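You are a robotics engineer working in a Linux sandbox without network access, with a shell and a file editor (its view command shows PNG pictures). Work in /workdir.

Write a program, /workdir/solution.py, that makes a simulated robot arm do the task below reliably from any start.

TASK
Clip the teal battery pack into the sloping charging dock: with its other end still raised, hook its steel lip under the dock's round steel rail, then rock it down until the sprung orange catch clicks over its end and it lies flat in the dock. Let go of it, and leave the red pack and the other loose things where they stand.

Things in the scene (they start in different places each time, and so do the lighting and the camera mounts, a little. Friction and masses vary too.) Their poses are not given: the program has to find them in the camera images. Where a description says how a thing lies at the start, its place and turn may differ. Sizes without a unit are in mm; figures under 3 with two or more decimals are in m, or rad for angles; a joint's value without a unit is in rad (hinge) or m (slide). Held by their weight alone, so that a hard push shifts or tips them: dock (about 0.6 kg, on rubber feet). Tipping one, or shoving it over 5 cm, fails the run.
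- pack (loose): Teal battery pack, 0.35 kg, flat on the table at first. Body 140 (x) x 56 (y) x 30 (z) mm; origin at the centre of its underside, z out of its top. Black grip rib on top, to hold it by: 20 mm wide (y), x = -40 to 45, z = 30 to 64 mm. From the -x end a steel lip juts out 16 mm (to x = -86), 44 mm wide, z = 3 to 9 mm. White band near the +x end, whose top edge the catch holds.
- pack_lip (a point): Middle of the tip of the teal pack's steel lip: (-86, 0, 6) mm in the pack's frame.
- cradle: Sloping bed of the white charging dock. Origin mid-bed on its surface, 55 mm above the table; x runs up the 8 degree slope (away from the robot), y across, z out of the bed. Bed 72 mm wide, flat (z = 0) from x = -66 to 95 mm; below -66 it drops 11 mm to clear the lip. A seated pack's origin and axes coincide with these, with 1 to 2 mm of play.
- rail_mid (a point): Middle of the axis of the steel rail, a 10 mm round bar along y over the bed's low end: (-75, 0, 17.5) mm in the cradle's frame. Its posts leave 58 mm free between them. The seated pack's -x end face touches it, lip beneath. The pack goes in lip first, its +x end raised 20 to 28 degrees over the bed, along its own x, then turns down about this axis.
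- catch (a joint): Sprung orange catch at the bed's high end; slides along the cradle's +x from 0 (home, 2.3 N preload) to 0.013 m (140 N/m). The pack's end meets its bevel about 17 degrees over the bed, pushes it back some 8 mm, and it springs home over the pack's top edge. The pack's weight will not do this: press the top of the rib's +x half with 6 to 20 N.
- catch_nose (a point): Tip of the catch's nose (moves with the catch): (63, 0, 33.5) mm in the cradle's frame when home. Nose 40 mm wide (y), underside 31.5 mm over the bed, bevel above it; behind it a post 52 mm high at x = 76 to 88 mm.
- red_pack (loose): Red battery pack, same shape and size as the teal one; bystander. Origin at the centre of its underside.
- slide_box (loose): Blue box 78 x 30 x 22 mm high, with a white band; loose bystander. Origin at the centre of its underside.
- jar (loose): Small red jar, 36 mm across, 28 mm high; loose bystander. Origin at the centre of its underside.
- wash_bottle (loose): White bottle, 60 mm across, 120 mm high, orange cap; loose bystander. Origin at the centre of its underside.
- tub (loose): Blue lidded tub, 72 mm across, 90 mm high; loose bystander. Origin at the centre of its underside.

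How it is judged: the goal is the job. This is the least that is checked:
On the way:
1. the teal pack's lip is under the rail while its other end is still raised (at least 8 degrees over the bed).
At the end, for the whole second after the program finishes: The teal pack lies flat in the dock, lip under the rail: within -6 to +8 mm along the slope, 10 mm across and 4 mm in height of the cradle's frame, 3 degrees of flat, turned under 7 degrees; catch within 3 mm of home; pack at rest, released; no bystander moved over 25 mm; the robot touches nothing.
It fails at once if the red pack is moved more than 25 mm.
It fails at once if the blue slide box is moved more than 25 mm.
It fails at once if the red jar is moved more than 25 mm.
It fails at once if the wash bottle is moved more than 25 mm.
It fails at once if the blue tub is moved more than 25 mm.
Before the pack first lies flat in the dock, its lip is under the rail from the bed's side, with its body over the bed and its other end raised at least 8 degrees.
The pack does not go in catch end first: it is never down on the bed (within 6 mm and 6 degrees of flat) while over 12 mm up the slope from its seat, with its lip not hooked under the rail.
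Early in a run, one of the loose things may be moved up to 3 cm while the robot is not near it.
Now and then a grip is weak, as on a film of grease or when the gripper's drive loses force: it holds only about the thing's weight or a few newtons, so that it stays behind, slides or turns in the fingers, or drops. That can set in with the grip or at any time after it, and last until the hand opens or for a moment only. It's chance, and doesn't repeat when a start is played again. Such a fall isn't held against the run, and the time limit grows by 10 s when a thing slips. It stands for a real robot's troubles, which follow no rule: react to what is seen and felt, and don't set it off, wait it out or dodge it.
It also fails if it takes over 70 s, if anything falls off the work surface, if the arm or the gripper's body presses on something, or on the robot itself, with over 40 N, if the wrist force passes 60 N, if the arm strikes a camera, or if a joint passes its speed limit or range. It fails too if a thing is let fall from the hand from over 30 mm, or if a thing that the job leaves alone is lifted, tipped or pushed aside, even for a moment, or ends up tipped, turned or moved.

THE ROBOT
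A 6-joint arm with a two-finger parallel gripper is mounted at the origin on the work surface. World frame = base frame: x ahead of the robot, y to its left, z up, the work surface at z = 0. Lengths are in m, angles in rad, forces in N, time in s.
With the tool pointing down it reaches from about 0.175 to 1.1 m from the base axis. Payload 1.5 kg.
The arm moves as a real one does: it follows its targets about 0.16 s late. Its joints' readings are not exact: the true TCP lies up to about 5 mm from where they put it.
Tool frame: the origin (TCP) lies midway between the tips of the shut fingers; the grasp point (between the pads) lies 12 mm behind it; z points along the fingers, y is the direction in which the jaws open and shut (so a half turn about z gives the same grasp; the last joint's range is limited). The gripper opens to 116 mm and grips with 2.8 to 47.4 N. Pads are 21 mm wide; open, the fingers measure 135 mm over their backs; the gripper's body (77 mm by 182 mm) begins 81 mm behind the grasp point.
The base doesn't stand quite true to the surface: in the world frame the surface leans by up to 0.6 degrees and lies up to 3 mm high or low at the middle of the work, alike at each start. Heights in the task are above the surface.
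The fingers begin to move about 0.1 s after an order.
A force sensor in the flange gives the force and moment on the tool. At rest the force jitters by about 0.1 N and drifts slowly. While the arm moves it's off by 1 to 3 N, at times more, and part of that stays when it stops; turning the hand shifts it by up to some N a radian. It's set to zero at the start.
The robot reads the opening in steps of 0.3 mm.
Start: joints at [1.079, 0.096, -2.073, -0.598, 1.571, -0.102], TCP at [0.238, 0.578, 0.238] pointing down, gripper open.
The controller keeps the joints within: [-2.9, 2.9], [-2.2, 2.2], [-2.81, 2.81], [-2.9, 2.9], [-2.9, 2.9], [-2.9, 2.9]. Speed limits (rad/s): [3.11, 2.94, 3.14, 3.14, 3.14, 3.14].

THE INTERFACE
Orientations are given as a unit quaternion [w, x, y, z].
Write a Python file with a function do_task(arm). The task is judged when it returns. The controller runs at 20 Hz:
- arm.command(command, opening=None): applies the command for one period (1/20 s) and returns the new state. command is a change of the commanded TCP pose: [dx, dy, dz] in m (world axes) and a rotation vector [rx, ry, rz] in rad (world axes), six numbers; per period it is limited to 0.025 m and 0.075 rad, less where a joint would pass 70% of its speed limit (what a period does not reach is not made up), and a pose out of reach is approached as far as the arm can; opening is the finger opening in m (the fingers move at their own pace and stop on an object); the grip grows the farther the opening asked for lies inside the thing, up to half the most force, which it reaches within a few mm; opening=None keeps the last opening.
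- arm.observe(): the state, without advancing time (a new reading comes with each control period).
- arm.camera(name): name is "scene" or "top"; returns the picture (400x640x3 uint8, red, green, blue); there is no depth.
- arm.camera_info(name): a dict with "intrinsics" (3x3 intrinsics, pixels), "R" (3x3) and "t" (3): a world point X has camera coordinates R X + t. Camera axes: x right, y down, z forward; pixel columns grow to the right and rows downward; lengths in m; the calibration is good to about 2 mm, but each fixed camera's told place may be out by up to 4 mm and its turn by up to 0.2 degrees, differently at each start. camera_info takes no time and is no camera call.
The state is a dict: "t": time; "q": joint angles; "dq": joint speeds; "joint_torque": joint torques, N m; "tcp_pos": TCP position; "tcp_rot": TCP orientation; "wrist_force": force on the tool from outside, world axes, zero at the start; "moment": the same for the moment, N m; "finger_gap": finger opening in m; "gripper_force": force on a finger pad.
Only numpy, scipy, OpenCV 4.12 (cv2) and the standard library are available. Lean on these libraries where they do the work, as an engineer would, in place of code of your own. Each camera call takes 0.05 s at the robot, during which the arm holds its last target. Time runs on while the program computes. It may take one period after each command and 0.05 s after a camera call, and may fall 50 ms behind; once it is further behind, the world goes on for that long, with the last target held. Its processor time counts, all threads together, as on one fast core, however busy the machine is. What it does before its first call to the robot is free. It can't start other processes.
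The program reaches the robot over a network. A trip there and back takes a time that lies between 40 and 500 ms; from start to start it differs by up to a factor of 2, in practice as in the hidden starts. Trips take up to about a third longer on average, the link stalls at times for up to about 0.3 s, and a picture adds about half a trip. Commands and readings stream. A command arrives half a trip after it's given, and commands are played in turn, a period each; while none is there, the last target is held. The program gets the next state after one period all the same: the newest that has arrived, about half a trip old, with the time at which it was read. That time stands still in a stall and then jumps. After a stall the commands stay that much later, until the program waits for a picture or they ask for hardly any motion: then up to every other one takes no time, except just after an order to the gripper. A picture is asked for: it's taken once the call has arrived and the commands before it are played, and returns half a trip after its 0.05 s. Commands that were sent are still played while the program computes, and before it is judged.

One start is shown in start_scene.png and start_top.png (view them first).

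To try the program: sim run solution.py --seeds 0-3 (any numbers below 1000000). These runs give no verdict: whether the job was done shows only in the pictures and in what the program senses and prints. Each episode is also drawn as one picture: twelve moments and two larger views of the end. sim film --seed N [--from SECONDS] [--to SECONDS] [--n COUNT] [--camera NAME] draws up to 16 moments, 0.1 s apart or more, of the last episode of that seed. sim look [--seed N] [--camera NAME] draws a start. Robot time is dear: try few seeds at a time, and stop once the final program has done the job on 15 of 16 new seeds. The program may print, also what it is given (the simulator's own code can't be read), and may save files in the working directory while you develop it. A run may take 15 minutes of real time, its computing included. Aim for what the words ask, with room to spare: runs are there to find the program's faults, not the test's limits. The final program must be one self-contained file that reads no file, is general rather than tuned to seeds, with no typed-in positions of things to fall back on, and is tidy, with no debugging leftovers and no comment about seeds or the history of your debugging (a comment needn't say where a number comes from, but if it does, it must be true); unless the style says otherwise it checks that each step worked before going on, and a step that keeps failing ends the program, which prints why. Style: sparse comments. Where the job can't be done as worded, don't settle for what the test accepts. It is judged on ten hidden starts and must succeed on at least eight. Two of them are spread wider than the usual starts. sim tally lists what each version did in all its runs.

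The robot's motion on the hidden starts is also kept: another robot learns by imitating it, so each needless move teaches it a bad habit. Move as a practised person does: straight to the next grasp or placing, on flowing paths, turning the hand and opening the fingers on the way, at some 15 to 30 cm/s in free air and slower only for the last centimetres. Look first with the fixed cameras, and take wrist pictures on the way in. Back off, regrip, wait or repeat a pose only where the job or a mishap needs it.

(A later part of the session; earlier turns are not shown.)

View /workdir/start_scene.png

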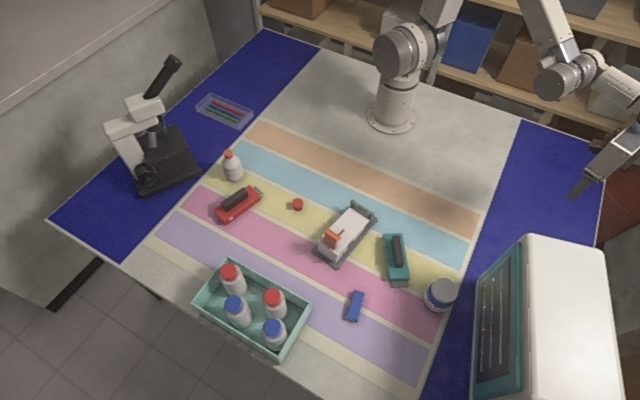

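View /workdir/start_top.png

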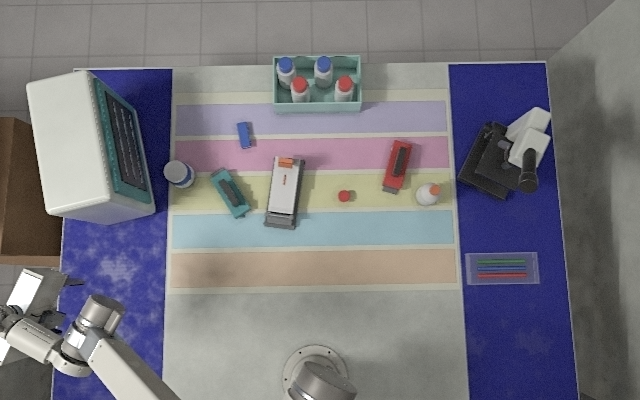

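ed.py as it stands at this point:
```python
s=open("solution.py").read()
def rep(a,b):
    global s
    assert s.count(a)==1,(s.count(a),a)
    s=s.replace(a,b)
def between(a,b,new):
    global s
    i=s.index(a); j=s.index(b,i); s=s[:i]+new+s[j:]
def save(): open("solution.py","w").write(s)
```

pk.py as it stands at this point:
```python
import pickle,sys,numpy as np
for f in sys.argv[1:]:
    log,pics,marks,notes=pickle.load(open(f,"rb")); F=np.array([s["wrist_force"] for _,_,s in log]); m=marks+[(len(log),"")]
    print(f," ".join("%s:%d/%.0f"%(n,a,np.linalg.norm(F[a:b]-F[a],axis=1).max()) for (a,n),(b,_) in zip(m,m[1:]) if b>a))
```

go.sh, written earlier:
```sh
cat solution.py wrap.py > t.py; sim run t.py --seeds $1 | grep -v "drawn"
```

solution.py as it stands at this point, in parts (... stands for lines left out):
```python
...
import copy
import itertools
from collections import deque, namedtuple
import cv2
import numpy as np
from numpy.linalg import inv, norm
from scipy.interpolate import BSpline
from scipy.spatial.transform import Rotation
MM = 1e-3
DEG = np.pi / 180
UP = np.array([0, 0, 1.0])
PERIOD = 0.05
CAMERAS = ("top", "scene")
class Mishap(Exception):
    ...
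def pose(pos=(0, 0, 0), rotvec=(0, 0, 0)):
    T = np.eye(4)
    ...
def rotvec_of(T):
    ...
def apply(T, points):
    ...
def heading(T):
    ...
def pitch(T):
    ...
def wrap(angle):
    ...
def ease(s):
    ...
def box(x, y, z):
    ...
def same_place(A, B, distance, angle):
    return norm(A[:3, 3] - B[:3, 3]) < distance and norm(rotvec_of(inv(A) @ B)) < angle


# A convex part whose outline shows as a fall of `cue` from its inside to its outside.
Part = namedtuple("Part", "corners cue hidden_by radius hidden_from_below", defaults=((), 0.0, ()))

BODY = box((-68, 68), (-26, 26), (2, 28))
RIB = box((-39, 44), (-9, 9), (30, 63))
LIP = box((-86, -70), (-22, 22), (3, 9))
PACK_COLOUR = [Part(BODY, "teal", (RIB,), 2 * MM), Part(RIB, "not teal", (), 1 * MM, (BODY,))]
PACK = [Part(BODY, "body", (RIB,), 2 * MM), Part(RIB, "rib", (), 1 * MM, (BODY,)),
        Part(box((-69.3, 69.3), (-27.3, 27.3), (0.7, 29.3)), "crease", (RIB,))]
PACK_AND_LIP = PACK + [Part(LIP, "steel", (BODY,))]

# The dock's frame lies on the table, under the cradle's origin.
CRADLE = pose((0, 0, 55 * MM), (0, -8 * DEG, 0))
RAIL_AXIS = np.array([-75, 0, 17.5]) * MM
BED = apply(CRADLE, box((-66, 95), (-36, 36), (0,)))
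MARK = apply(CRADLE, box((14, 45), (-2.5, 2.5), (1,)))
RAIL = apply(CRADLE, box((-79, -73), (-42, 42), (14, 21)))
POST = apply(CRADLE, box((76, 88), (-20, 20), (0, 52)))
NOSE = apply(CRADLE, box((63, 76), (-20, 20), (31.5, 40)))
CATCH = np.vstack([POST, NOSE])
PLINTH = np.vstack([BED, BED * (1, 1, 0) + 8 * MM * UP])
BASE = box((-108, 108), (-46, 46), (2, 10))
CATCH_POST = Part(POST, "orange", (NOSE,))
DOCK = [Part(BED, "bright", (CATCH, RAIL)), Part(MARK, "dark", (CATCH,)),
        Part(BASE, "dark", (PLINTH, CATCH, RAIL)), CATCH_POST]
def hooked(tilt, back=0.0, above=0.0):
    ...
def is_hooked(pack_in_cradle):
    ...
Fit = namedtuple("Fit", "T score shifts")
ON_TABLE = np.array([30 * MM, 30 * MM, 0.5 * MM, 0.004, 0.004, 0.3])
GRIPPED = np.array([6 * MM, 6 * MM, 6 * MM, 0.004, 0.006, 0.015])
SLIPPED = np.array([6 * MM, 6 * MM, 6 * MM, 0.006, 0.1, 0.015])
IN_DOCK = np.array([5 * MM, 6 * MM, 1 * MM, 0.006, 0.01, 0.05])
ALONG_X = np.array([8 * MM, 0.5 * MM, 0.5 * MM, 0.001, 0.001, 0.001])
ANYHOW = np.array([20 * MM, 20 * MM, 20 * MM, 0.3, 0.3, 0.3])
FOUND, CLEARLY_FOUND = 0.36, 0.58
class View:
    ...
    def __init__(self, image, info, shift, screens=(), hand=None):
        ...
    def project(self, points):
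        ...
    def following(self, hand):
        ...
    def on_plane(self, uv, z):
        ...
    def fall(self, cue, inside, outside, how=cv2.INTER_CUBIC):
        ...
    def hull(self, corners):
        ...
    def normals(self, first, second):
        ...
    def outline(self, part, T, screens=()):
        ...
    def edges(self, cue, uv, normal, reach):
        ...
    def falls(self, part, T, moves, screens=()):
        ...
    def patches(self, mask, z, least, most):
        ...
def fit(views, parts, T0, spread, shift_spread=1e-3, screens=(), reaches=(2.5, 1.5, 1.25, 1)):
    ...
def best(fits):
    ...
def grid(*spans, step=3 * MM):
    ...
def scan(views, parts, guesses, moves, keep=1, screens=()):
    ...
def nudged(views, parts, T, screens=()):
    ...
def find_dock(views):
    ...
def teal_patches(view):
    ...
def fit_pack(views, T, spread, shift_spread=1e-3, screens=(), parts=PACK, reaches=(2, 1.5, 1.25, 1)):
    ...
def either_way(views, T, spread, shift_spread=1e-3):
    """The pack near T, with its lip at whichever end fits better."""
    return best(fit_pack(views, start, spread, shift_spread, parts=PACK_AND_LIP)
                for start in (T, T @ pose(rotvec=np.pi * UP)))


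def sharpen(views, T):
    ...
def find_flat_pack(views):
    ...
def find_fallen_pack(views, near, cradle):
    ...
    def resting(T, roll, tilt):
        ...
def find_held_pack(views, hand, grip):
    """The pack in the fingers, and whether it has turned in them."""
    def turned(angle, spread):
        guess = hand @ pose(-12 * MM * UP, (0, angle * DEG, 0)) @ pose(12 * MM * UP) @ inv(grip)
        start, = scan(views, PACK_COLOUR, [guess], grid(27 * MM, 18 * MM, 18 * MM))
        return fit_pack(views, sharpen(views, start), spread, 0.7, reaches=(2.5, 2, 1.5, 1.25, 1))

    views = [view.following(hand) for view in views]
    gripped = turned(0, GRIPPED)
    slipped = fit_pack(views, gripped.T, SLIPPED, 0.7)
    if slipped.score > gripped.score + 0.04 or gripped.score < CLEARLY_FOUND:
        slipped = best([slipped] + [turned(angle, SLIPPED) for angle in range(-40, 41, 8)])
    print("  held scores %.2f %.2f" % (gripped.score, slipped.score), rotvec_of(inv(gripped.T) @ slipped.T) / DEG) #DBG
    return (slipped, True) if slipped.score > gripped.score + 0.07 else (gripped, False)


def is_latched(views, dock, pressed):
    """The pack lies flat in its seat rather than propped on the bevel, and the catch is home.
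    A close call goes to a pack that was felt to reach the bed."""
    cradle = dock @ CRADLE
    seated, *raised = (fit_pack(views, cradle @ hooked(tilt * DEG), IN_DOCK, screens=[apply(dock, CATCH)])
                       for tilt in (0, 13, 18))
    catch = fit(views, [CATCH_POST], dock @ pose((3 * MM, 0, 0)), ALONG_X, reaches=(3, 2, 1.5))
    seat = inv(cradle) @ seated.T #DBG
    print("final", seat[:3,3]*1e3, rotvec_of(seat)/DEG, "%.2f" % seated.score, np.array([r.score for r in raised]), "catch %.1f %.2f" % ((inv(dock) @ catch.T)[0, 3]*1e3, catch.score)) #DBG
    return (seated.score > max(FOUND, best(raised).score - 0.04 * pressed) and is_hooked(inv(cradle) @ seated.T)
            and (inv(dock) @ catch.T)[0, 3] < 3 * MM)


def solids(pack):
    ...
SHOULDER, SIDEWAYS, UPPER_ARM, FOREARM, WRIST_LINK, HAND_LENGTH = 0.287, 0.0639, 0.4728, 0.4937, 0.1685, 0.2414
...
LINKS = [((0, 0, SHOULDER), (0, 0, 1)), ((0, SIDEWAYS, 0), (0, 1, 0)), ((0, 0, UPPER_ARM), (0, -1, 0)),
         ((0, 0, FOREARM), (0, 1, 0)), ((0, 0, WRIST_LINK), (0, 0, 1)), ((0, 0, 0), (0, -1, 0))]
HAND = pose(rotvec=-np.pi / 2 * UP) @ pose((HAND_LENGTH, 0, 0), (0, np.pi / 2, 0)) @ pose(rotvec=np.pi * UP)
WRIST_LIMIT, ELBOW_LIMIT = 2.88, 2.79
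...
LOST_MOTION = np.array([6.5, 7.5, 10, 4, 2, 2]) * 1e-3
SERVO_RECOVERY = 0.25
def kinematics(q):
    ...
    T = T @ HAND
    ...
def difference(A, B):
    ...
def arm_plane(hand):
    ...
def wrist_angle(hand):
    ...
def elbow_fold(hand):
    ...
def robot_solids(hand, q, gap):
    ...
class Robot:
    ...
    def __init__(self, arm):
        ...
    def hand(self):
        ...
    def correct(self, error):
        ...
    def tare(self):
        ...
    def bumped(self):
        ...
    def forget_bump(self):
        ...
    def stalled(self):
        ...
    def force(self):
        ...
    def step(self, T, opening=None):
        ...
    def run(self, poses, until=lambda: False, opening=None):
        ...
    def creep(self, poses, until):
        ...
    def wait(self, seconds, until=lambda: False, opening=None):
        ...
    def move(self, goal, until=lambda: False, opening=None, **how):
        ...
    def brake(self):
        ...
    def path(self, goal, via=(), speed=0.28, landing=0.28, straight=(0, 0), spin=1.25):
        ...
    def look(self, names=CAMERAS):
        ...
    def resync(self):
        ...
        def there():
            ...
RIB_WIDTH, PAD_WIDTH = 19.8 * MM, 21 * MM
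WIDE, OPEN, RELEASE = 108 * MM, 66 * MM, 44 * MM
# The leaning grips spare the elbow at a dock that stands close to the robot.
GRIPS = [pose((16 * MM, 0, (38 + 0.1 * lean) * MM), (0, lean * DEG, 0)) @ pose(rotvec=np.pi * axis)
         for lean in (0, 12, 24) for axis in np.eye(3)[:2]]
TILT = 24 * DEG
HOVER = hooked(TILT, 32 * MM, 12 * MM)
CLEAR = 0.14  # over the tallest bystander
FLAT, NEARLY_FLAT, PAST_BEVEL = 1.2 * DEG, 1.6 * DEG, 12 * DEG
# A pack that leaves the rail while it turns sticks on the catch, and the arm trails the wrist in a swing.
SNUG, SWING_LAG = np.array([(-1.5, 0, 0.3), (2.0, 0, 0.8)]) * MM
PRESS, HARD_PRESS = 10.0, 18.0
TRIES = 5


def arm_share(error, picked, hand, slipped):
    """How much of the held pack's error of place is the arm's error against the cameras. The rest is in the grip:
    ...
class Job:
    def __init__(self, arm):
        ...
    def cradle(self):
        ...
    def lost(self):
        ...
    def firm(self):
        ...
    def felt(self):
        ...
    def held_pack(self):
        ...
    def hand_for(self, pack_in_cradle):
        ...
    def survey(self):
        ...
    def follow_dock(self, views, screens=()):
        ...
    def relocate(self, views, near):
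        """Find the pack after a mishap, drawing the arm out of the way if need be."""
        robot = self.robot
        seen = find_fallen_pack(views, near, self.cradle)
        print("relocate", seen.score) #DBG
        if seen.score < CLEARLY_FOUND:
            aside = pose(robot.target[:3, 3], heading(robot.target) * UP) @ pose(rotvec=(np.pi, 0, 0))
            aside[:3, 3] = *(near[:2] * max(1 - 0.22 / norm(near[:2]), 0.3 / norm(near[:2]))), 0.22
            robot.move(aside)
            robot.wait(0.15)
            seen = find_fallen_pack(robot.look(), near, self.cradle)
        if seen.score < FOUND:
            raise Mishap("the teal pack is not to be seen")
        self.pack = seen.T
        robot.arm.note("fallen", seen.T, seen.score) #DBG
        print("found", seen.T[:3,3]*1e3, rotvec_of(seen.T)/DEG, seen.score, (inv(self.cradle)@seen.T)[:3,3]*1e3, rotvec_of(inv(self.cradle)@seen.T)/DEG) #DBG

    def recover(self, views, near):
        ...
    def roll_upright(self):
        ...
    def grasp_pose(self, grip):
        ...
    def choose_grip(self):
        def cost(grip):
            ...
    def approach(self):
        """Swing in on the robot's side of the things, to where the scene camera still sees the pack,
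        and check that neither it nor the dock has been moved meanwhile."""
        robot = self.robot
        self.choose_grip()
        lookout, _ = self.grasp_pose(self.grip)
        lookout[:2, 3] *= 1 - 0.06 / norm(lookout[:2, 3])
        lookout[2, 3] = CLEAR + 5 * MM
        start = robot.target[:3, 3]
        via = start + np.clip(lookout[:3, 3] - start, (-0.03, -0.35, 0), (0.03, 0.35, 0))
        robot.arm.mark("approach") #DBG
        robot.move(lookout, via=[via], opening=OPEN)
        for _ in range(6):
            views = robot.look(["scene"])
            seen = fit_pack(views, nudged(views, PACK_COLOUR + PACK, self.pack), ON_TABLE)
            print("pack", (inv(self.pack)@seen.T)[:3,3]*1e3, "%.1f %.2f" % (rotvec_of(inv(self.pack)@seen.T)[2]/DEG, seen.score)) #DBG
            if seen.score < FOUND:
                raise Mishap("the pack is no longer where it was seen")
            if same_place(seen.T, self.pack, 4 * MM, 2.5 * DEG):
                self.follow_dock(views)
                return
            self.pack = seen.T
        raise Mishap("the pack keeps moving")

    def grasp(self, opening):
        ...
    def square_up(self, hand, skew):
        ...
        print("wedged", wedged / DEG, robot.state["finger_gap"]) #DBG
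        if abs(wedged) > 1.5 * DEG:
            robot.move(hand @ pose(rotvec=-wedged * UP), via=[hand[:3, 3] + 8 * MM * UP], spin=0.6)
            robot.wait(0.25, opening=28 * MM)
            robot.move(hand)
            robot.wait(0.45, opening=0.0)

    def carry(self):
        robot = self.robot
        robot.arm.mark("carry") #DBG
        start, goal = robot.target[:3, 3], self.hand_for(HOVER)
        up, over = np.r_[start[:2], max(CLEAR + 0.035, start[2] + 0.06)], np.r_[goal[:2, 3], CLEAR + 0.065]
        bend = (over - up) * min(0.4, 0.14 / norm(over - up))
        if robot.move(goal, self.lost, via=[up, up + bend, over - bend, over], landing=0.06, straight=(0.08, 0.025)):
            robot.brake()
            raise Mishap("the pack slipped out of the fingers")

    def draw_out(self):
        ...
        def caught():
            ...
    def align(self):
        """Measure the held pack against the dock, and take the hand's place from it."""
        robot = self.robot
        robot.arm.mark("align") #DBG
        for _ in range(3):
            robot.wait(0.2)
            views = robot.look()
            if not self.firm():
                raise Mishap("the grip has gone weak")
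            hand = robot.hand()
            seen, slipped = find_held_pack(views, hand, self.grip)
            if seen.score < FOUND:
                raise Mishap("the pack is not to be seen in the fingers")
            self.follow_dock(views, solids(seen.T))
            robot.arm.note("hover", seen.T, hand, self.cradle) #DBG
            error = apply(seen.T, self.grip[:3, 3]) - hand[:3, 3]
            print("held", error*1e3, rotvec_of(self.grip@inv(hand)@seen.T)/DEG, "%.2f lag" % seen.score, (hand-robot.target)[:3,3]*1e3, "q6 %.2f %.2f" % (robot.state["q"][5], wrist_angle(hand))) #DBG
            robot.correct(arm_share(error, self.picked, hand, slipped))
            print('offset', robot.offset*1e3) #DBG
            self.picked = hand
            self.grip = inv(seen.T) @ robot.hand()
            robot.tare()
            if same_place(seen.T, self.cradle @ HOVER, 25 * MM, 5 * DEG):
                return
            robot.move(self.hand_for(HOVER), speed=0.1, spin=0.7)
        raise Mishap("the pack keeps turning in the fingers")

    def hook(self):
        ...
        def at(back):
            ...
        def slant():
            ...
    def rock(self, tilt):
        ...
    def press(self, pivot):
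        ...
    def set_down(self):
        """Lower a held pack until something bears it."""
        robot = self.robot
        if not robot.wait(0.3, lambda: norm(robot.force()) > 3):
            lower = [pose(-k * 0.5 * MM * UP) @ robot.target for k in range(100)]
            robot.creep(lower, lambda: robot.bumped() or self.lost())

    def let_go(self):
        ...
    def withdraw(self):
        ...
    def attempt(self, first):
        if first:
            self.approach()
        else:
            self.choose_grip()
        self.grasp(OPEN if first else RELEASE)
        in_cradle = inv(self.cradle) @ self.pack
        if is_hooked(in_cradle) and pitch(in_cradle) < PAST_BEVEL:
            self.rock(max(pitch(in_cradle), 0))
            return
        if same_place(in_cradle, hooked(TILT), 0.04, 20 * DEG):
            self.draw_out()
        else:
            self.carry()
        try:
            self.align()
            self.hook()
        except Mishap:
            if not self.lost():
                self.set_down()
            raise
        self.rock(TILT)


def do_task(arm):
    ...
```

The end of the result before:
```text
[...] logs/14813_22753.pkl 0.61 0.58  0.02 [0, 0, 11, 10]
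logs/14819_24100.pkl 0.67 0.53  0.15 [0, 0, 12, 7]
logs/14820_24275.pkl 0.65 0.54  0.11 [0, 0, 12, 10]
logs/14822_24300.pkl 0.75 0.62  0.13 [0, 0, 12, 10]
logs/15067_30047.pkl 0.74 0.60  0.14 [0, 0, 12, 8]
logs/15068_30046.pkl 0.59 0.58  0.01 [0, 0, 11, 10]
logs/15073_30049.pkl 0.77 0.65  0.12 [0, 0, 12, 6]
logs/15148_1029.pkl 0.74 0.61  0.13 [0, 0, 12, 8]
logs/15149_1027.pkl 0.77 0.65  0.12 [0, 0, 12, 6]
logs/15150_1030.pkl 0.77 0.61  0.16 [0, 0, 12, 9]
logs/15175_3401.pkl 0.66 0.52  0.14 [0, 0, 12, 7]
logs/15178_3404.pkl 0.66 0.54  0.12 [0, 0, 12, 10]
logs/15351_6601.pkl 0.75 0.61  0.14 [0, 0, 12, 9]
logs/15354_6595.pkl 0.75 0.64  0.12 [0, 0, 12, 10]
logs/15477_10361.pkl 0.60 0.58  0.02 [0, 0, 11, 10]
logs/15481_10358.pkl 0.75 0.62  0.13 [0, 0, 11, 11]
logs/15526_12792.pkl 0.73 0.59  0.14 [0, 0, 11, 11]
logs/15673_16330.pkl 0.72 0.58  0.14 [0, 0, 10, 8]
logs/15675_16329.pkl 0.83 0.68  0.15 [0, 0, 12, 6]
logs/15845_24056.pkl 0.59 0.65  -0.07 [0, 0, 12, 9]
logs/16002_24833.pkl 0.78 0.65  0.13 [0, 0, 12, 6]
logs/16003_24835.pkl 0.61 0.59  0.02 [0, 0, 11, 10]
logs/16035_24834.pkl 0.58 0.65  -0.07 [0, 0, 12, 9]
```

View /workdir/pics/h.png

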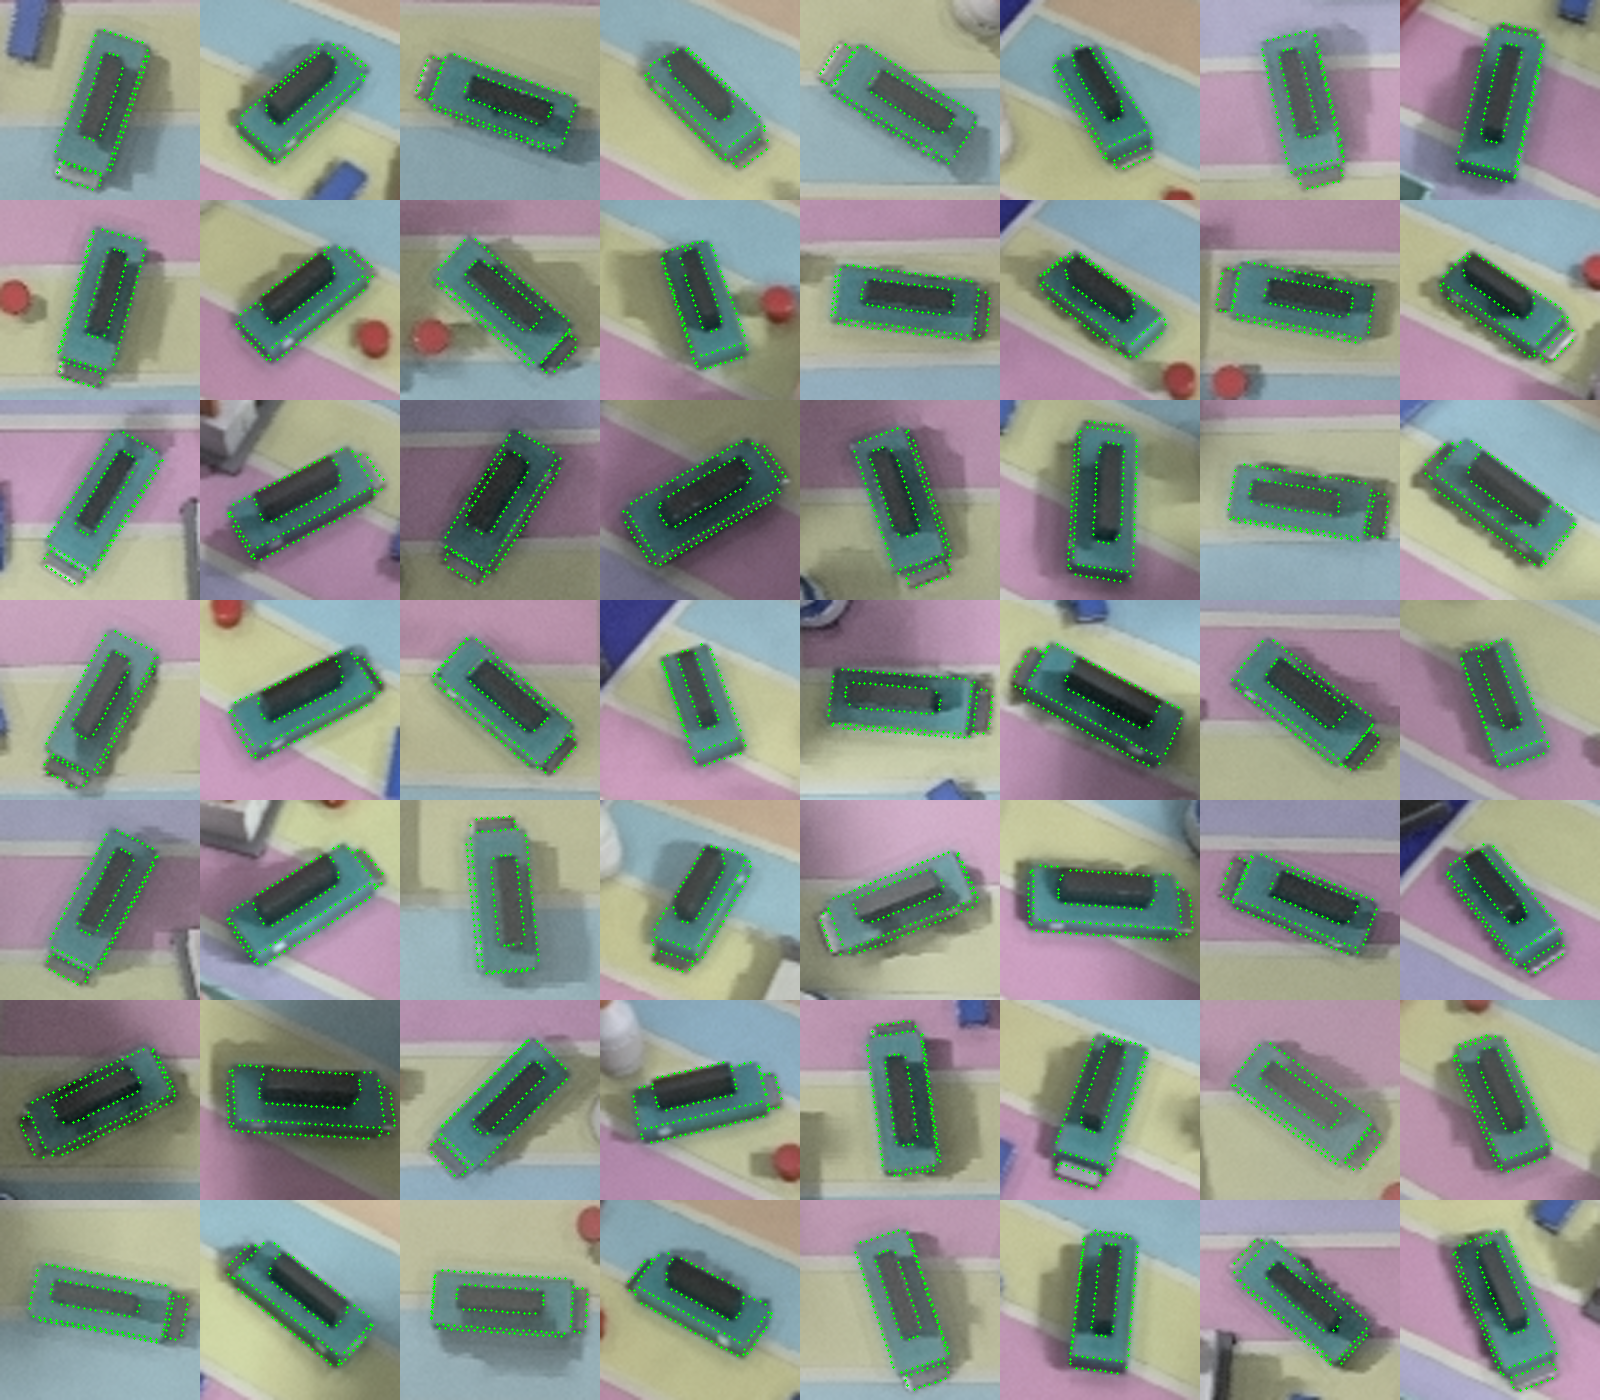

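```bash
cd /workdir && cat > e12.py <<'E'
from ed import *
rep("SNUG, SWING_LAG = np.array([(-1.5,","SNUG, SWING_LAG = np.array([(-0.8,")
rep("while it turns sticks on","while it turns may stick on")
rep("PACK_AND_LIP = PACK + [Part(LIP, \"steel\", (BODY,))]\n","PACK_AND_LIP = PACK + [Part(LIP, \"steel\", (BODY,))]\nEND_FOR_END = pose(rotvec=np.pi * UP)\n")
rep('''    return best(fit_pack(views, start, spread, shift_spread, parts=PACK_AND_LIP)
                for start in (T, T @ pose(rotvec=np.pi * UP)))
''','''    return best(fit_pack(views, start, spread, shift_spread, parts=PACK_AND_LIP) for start in (T, T @ END_FOR_END))
''')
rep("    views = [view.following(hand) for view in views]\n","")
rep('''def is_latched(''','''def is_back_to_front(views, held):
    return fit_pack(views, held.T @ END_FOR_END, GRIPPED, 0.7, parts=PACK_AND_LIP).score > held.score + 0.04


def is_latched(''')
rep('''            seen, slipped = find_held_pack(views, hand, self.grip)
''','''            carried = [view.following(hand) for view in views]
            seen, slipped = find_held_pack(carried, hand, self.grip)
''')
rep('''            self.follow_dock(views, solids(seen.T))
''','''            if is_back_to_front(carried, seen):
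                self.carry(pose(8 * MM * UP) @ self.pack @ self.grip)
                self.pack = self.pack @ END_FOR_END
                raise Mishap("the pack was picked up back to front")
            self.follow_dock(views, solids(seen.T))
''')
rep('''        self.pack = seen.T
        robot.arm.note("fallen"''','''        unmoved = same_place(seen.T @ END_FOR_END, self.pack, 15 * MM, 10 * DEG)
        self.pack = seen.T @ END_FOR_END if unmoved else seen.T
        robot.arm.note("fallen"''')
rep("def carry(self):","def carry(self, goal):")
rep("start, goal = robot.target[:3, 3], self.hand_for(HOVER)","start = robot.target[:3, 3]")
rep("            self.carry()","            self.carry(self.hand_for(HOVER))")
rep('''        if not robot.wait(0.3, lambda: norm(robot.force()) > 3):
''','''        robot.wait(0.4)
        robot.tare()
        robot.forget_bump()
        if not robot.wait(0.3, lambda: norm(robot.force()) > 3):
''') if 0 else None
save()
E
python e12.py; cat > wraps.py <<'E'

_s = Job.survey
def survey(self):
    _s(self); self.pack = self.pack @ END_FOR_END
Job.survey = survey
E
(cat solution.py wrap.py wraps.py) > f1.py; sim run f1.py --seeds 13 | grep -v drawn > o1 & sh go.sh 100,11; wait; cat o1;  python pk.py $(ls -t logs/*|head -3)
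```

```text
seed 100: ran (23.07 s, 1.24 s of it while the program computed)
  peaks (forces smoothed over 0.04 s; joint_speed as a share of its limit): {'wrist_N': 16.88, 'joint_speed': 0.22}
  printed:
    pack [ 0.34 -0.16  0.  ] -0.0 0.64
    dock [-20.08   4.09   0.02] -0.0 0.68
    skew 0.0 q6 -0.13
    Attempt 1: the pack slipped out of the fingers.
    dock [-0.32  0.16 -0.01] 0.3 0.73
    final [ 2.89 -4.    0.  ] [ 0.01 -0.08 -0.33] 0.00 [0.01 0.01] catch -1.0 0.32
    relocate 0.6785366975441869
    found [663.37 118.07   0.01] [-0.02  0.02 12.13] 0.6785366975441869 [ -0.81 423.32 -55.19] [ 1.79  7.91 25.31]
    skew 0.0 q6 -0.13
      held scores 0.67 0.67 [ 0.01 -0.42 -0.02]
    dock [-0.18  0.05  0.02] 0.4 0.59
    held [ 1.16 -0.77  2.8 ] [-0.   -0.04 -0.13] 0.67 lag [0.35 0.39 1.16] q6 -0.37 -0.37
    offset [-1.78 -0.08  1.95]
    touch -0.5 0.6 [ 1.18 -0.2  -0.09] -4
    pressed 16 [-2.79 -0.86 10.5 ] [ 0.25  1.33 -0.36] 0.8
    dock [-1.52  0.27  0.01] 0.4 0.58
    final [ 0.84  0.33 -0.04] [ 0.    0.03 -0.86] 0.63 [0.27 0.2 ] catch -0.7 0.27
    The pack is latched in the dock.
    logs/16245_30931.pkl
seed 11: ran (20.81 s, 1.01 s of it while the program computed)
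  peaks (forces smoothed over 0.04 s; joint_speed as a share of its limit): {'wrist_N': 27.38, 'joint_speed': 0.35}
  printed:
    pack [ -8.11 -19.71  -0.  ] 0.9 0.58
    pack [-0.32 -0.25 -0.  ] -0.4 0.57
    dock [-0.21 -0.03  0.02] 0.2 0.62
    skew 0.0 q6 -1.32
      held scores 0.63 0.61 [ 0.   -0.28  0.15]
    dock [ 0.02 -0.49 -0.03] 0.2 0.58
    held [-6.3   3.51 -6.62] [-0.   -0.02  0.07] 0.63 lag [0.14 0.34 0.89] q6 0.81 0.81
    offset [-1.24  2.32 -5.94]
    touch -0.8 0.5 [ 1.1  -0.36  0.07] 4
    pressed 36 [ 4.54 -3.9  15.47] [-0.29  0.41 -0.99] 0.1
    dock [-0.79  1.11 -0.03] -0.4 0.55
    final [-1.41  0.75  0.22] [ 0.04  0.03 -0.69] 0.52 [0.32 0.29] catch 0.3 0.27
    The pack is latched in the dock.
    logs/16241_30932.pkl
2 run
seed 13: ran (32.47 s, 1.75 s of it while the program computed)
  peaks (forces smoothed over 0.04 s; joint_speed as a share of its limit): {'wrist_N': 29.44, 'joint_speed': 0.36}
  printed:
    pack [ 0.38  0.6  -0.  ] -0.1 0.55
    dock [-0.07 -0.   -0.  ] -0.4 0.69
    skew 0.0 q6 0.36
      held scores 0.59 0.60 [ 0.01 -1.02  0.04]
    Attempt 1: the pack was picked up back to front.
    dock [ 16.83 -18.55   0.  ] 0.0 0.79
    final [ 4.73 -4.12 -0.21] [ 0.   -0.05 -0.22] 0.01 [0. 0.] catch -1.0 0.36
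    relocate 0.6353018672489036
    found [503.7   81.37   3.38] [  5.74  -1.18 -18.54] 0.6353018672489036 [-51.15 272.95 -44.58] [  5.     7.23 -12.27]
    skew 0.0 q6 0.30
      held scores 0.63 0.64 [-0.04  0.38 -0.24]
    dock [-0.1   0.57  0.05] -0.2 0.66
    held [ 3.15  1.9  -0.08] [-0.02 -0.02 -0.06] 0.63 lag [0.26 0.57 1.18] q6 -0.39 -0.39
    offset [2.86 1.93 1.38]
    touch -1.0 0.5 [ 1.33  0.41 -0.14] -6
    pressed 13 [-4.85 -2.12 18.74] [0.47 0.5  1.36] 1.5
    dock [-2.07  0.75  0.01] -0.1 0.60
    final [ 2.36  0.43 -0.1 ] [-0.01  0.01  0.38] 0.59 [0.26 0.24] catch -0.8 0.34
    The pack is latched in the dock.
    logs/16248_30927.pkl
1 run
logs/16248_30927.pkl approach:0/4 grasp:53/2 close:73/2 carry:84/8 align:154/2 carry:158/8 release:262/19 grasp:293/3 close:315/2 carry:323/5 align:364/1 hook:368/2 rock:425/10 press:461/15 release:474/19
logs/16245_30931.pkl approach:0/3 grasp:55/2 close:75/3 carry:86/7 release:102/3 grasp:128/3 close:154/2 carry:162/5 align:214/2 hook:218/2 rock:269/9 press:305/8 release:321/14
logs/16241_30932.pkl approach:0/2 grasp:70/2 close:91/3 carry:101/10 align:168/1 hook:172/2 rock:217/10 press:253/13 release:289/18
```

```bash
cd /workdir && python - <<'E'
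import pickle,numpy as np
np.set_printoptions(precision=1,suppress=True,linewidth=200,floatmode="fixed",sign=" ")
log,pics,marks,notes=pickle.load(open("logs/16245_30931.pkl","rb")); m=dict(marks)
for i in range(80,104,2):
    s=log[i][2]; print(i,"%.2f"%s["t"],s["tcp_pos"]*1e3,s["wrist_force"],"%.1f %.1f"%(s["finger_gap"]*1e3,s["gripper_force"]))
E
cp solution.py dev.py; grep -v '#DBG' dev.py > solution.py; grep -n "DBG\|seed\|arm.mark\|arm.note\|open(" solution.py; awk 'length>120' solution.py; python - <<'E'
import ast,re
src=open("/workdir/solution.py").read(); t=ast.parse(src)
names={n.name for n in ast.walk(t) if isinstance(n,(ast.FunctionDef,ast.ClassDef))}|{n.id for n in ast.walk(t) if isinstance(n,ast.Name)}
print([n for n in names if len(re.findall(r"\b"+n+r"\b",src))<2])
E
md5sum solution.py; sim run solution.py --seeds 300-303
```

```text
80 5.59 [ 683.5  120.3   42.4] [-2.2  0.4  0.2] 46.3 0.0
82 5.70 [ 682.8  120.9   41.5] [-1.7  0.6  1.0] 32.4 0.0
84 5.79 [ 681.7  121.1   40.7] [-1.5  1.4  0.5] 20.4 1.0
86 5.87 [ 681.7  121.1   40.6] [-2.4 -0.0  4.4] 19.8 23.7
88 5.97 [ 681.7  121.1   40.6] [-3.6 -0.2  7.0] 19.8 23.7
90 6.08 [ 681.2  121.1   39.9] [-1.1  0.6  2.1] 20.1 14.4
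92 6.16 [ 680.8  121.0   39.5] [-0.6  0.5  1.7] 20.1 14.4
94 6.29 [ 679.1  120.9   40.4] [-1.2  0.2 -1.5] 20.1 14.3
96 6.40 [ 676.6  120.7   55.1] [-2.0  0.7 -1.7] 19.8 14.3
98 6.50 [ 676.4  120.6   80.2] [-1.7  0.7  0.0] 5.3 0.0
100 6.59 [ 675.0  118.4  104.7] [-1.7  0.0 -0.1] 0.6 0.0
102 6.69 [ 674.9  110.9  132.1] [-0.6  1.8  0.4] 0.3 0.0
['bool', 'dict', 'slice', 'sorted', 'do_task', 'enumerate', 'Exception', 'property']
6478d7d8f785e2f2aa18ed002ad4c6fc  solution.py
seed 300: ran (19.92 s, 0.88 s of it while the program computed)
  peaks (forces smoothed over 0.04 s; joint_speed as a share of its limit): {'wrist_N': 27.25, 'joint_speed': 0.31}
  printed:
    The pack is latched in the dock.
seed 301: ran (21.93 s, 1.0 s of it while the program computed)
  peaks (forces smoothed over 0.04 s; joint_speed as a share of its limit): {'wrist_N': 14.89, 'joint_speed': 0.42}
  printed:
    The pack is latched in the dock.
seed 302: ran (18.6 s, 0.9 s of it while the program computed)
  peaks (forces smoothed over 0.04 s; joint_speed as a share of its limit): {'wrist_N': 31.37, 'joint_speed': 0.42}
  printed:
    The pack is latched in the dock.
seed 303: ran (18.44 s, 0.93 s of it while the program computed)
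  peaks (forces smoothed over 0.04 s; joint_speed as a share of its limit): {'wrist_N': 25.33, 'joint_speed': 0.41}
  printed:
    The pack is latched in the dock.
seed 300 drawn, picture: /workdir/pics/film_99_300.png
seed 301 drawn, picture: /workdir/pics/film_99_301.png
seed 302 drawn, picture: /workdir/pics/film_99_302.png
seed 303 drawn, picture: /workdir/pics/film_99_303.png
4 run
```

```bash
cd /workdir && sim run solution.py --seeds 304-307 | grep -v drawn; cat > mont.py <<'E'
import cv2,glob,sys,os,numpy as np
T=[]
for s in sys.argv[1:]:
    im=cv2.imread(max(glob.glob(f"pics/film_*_{s}.png"),key=os.path.getmtime))[675:,600:]
    b,g,r=[c.astype(float)+1 for c in cv2.split(im)]
    teal=((g>1.25*r)&(b<1.15*g)&(b>.8*g)).astype(np.float32); org=((r>1.35*g)&(g>1.25*b)&(r>90)).astype(np.float32)
    sc=cv2.GaussianBlur(teal,(0,0),9)*cv2.GaussianBlur(org,(0,0),9); sc[:120]=0; sc[:,:130]=0; sc[:,480:]=0
    y,x=np.unravel_index(sc.argmax(),sc.shape)
    c=cv2.resize(cv2.getRectSubPix(im,(130,130),(float(x+8),float(y-18))),(400,400),interpolation=cv2.INTER_CUBIC)
    cv2.putText(c,s,(5,22),0,.8,(0,255,255),2); T.append(c)
cv2.imwrite("pics/m.png",np.vstack([np.hstack(T[i:i+4]) for i in range(0,len(T),4)]))
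E
python mont.py 300 301 302 303 304 305 306 307
```

View /workdir/pics/m.png

```text
seed 304: ran (18.6 s, 0.91 s of it while the program computed)
  peaks (forces smoothed over 0.04 s; joint_speed as a share of its limit): {'wrist_N': 36.99, 'joint_speed': 0.37}
  printed:
    The pack is latched in the dock.
seed 305: ran (21.64 s, 0.89 s of it while the program computed)
  peaks (forces smoothed over 0.04 s; joint_speed as a share of its limit): {'wrist_N': 26.49, 'joint_speed': 0.47}
  printed:
    The pack is latched in the dock.
seed 306: ran (48.29 s, 5.33 s of it while the program computed)
  peaks (forces smoothed over 0.04 s; joint_speed as a share of its limit): {'wrist_N': 16.7, 'joint_speed': 0.57}
  printed:
    Attempt 1: the rail was not felt.
    Attempt 3: no firm grip on the rib.
    The pack is latched in the dock.
seed 307: ran (17.56 s, 0.92 s of it while the program computed)
  peaks (forces smoothed over 0.04 s; joint_speed as a share of its limit): {'wrist_N': 24.53, 'joint_speed': 0.31}
  printed:
    The pack is latched in the dock.
4 run
```

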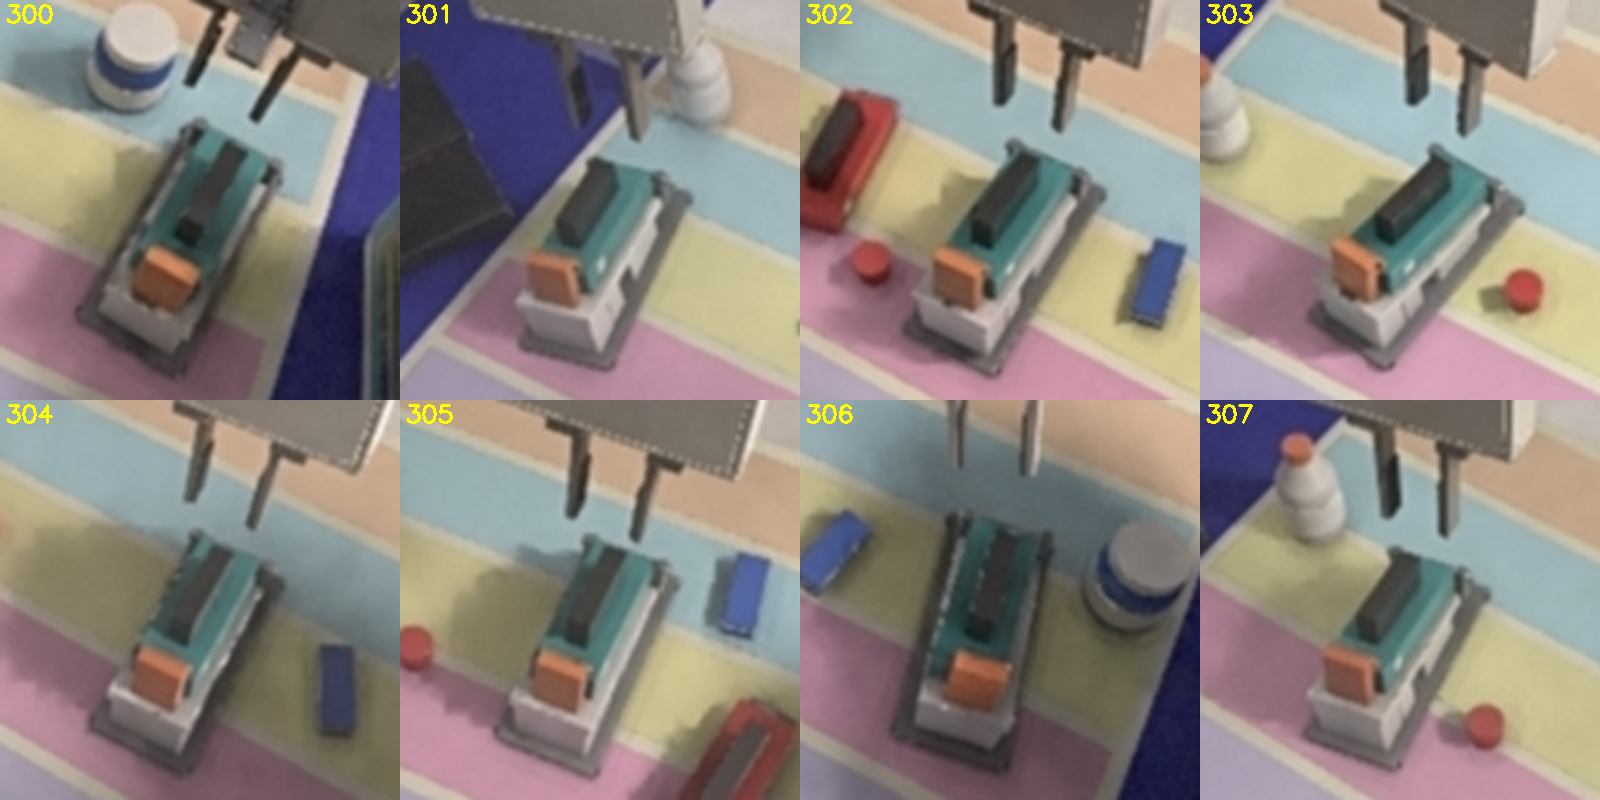

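```bash
cd /workdir && cp pics/$(ls -t pics | grep _306 | head -1) pics/k306.png; cat dev.py wrap.py > t.py; sim run t.py --seeds 304,306 | grep -v drawn; python pk.py $(ls -t logs/*|head -2)
```

View /workdir/pics/k306.png

```text
seed 304: ran (16.83 s, 0.92 s of it while the program computed)
  peaks (forces smoothed over 0.04 s; joint_speed as a share of its limit): {'wrist_N': 7.18, 'joint_speed': 0.37}
  printed:
    pack [ 1.87 -1.46 -0.  ] -0.1 0.47
    dock [-0.06 -0.06  0.04] -0.1 0.73
    skew 0.0 q6 -1.62
      held scores 0.62 0.64 [ 0.03 -0.24 -0.48]
    dock [ 11.38 -12.55   0.05] 0.3 0.63
    held [-0.76  3.02 -5.33] [ 0.01 -0.02 -0.53] 0.62 lag [0.18 0.1  1.34] q6 0.06 0.06
    offset [ 4.11  3.31 -2.21]
    touch -3.2 0.5 [0.9  0.35 0.12] 7
    Attempt 1: the pack jammed on its way down.
    dock [-0.64  1.02  0.03] -0.2 0.67
    final [-1.77 -0.97  0.3 ] [ 0.02 -0.03 -0.5 ] 0.52 [0.41 0.38] catch -1.2 0.33
    The pack is latched in the dock.
    logs/16341_9485.pkl
seed 306: ran (27.65 s, 1.52 s of it while the program computed)
  peaks (forces smoothed over 0.04 s; joint_speed as a share of its limit): {'wrist_N': 32.94, 'joint_speed': 0.44}
  printed:
    pack [-1.04 -0.93  0.  ] -0.1 0.63
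    dock [ 0.1  -0.09  0.03] -0.0 0.71
    skew 0.0 q6 -2.19
    Attempt 1: the pack slipped out of the fingers.
    dock [ 0.31 -0.43  0.06] -0.1 0.63
    final [-1.32  3.32 -0.04] [-0.01 -0.09  1.  ] 0.00 [0. 0.] catch -0.7 0.31
    relocate 0.598927852285632
    found [486.59  56.05  -0.21] [  0.01  -0.02 128.22] 0.598927852285632 [-125.97 -209.2   -37.88] [  8.27   4.99 117.89]
    skew 0.0 q6 -2.23
    Attempt 2: the pack slipped out of the fingers.
    dock [ 0.17 -0.24  0.04] -0.2 0.63
    final [-1.32  3.38 -0.03] [-0.   -0.09  1.12] 0.00 [0. 0.] catch -0.7 0.31
    relocate 0.5849145270518946
    found [485.26  56.49  -0.1 ] [  0.01  -0.02 127.95] 0.5849145270518946 [-127.18 -208.53  -37.6 ] [  8.25   5.01 117.62]
    skew 0.0 q6 -2.22
      held scores 0.59 0.60 [ 0.01 -1.71  0.02]
    dock [ 0.12 -0.84  0.02] 0.2 0.59
    held [-2.56  3.12 -4.86] [ 0.   -0.03  0.44] 0.59 lag [ 0.26 -0.09  1.19] q6 0.19 0.19
    offset [ 0.05  3.59 -2.33]
    touch -3.7 0.5 [ 1.84  0.59 -0.38] -12
    pressed 29 [ 1.55  2.4  13.86] [ 0.24 -0.95 -0.58] 0.2
    dock [-0.1  -0.46  0.02] -0.1 0.57
    final [-1.42 -0.25  0.04] [ 0.03  0.07 -1.15] 0.44 [0.35 0.32] catch -0.7 0.28
    The pack is latched in the dock.
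    logs/16353_9486.pkl
2 run
logs/16353_9486.pkl approach:0/3 grasp:49/2 close:69/3 carry:79/9 release:94/3 grasp:119/3 close:143/4 carry:150/9 release:165/1 grasp:190/2 close:214/9 carry:220/8 align:277/2 hook:281/3 rock:341/9 press:377/7 release:406/20
logs/16341_9485.pkl approach:0/3 grasp:65/3 close:85/2 carry:94/10 align:147/2 hook:151/2 rock:206/19 release:234/6
```

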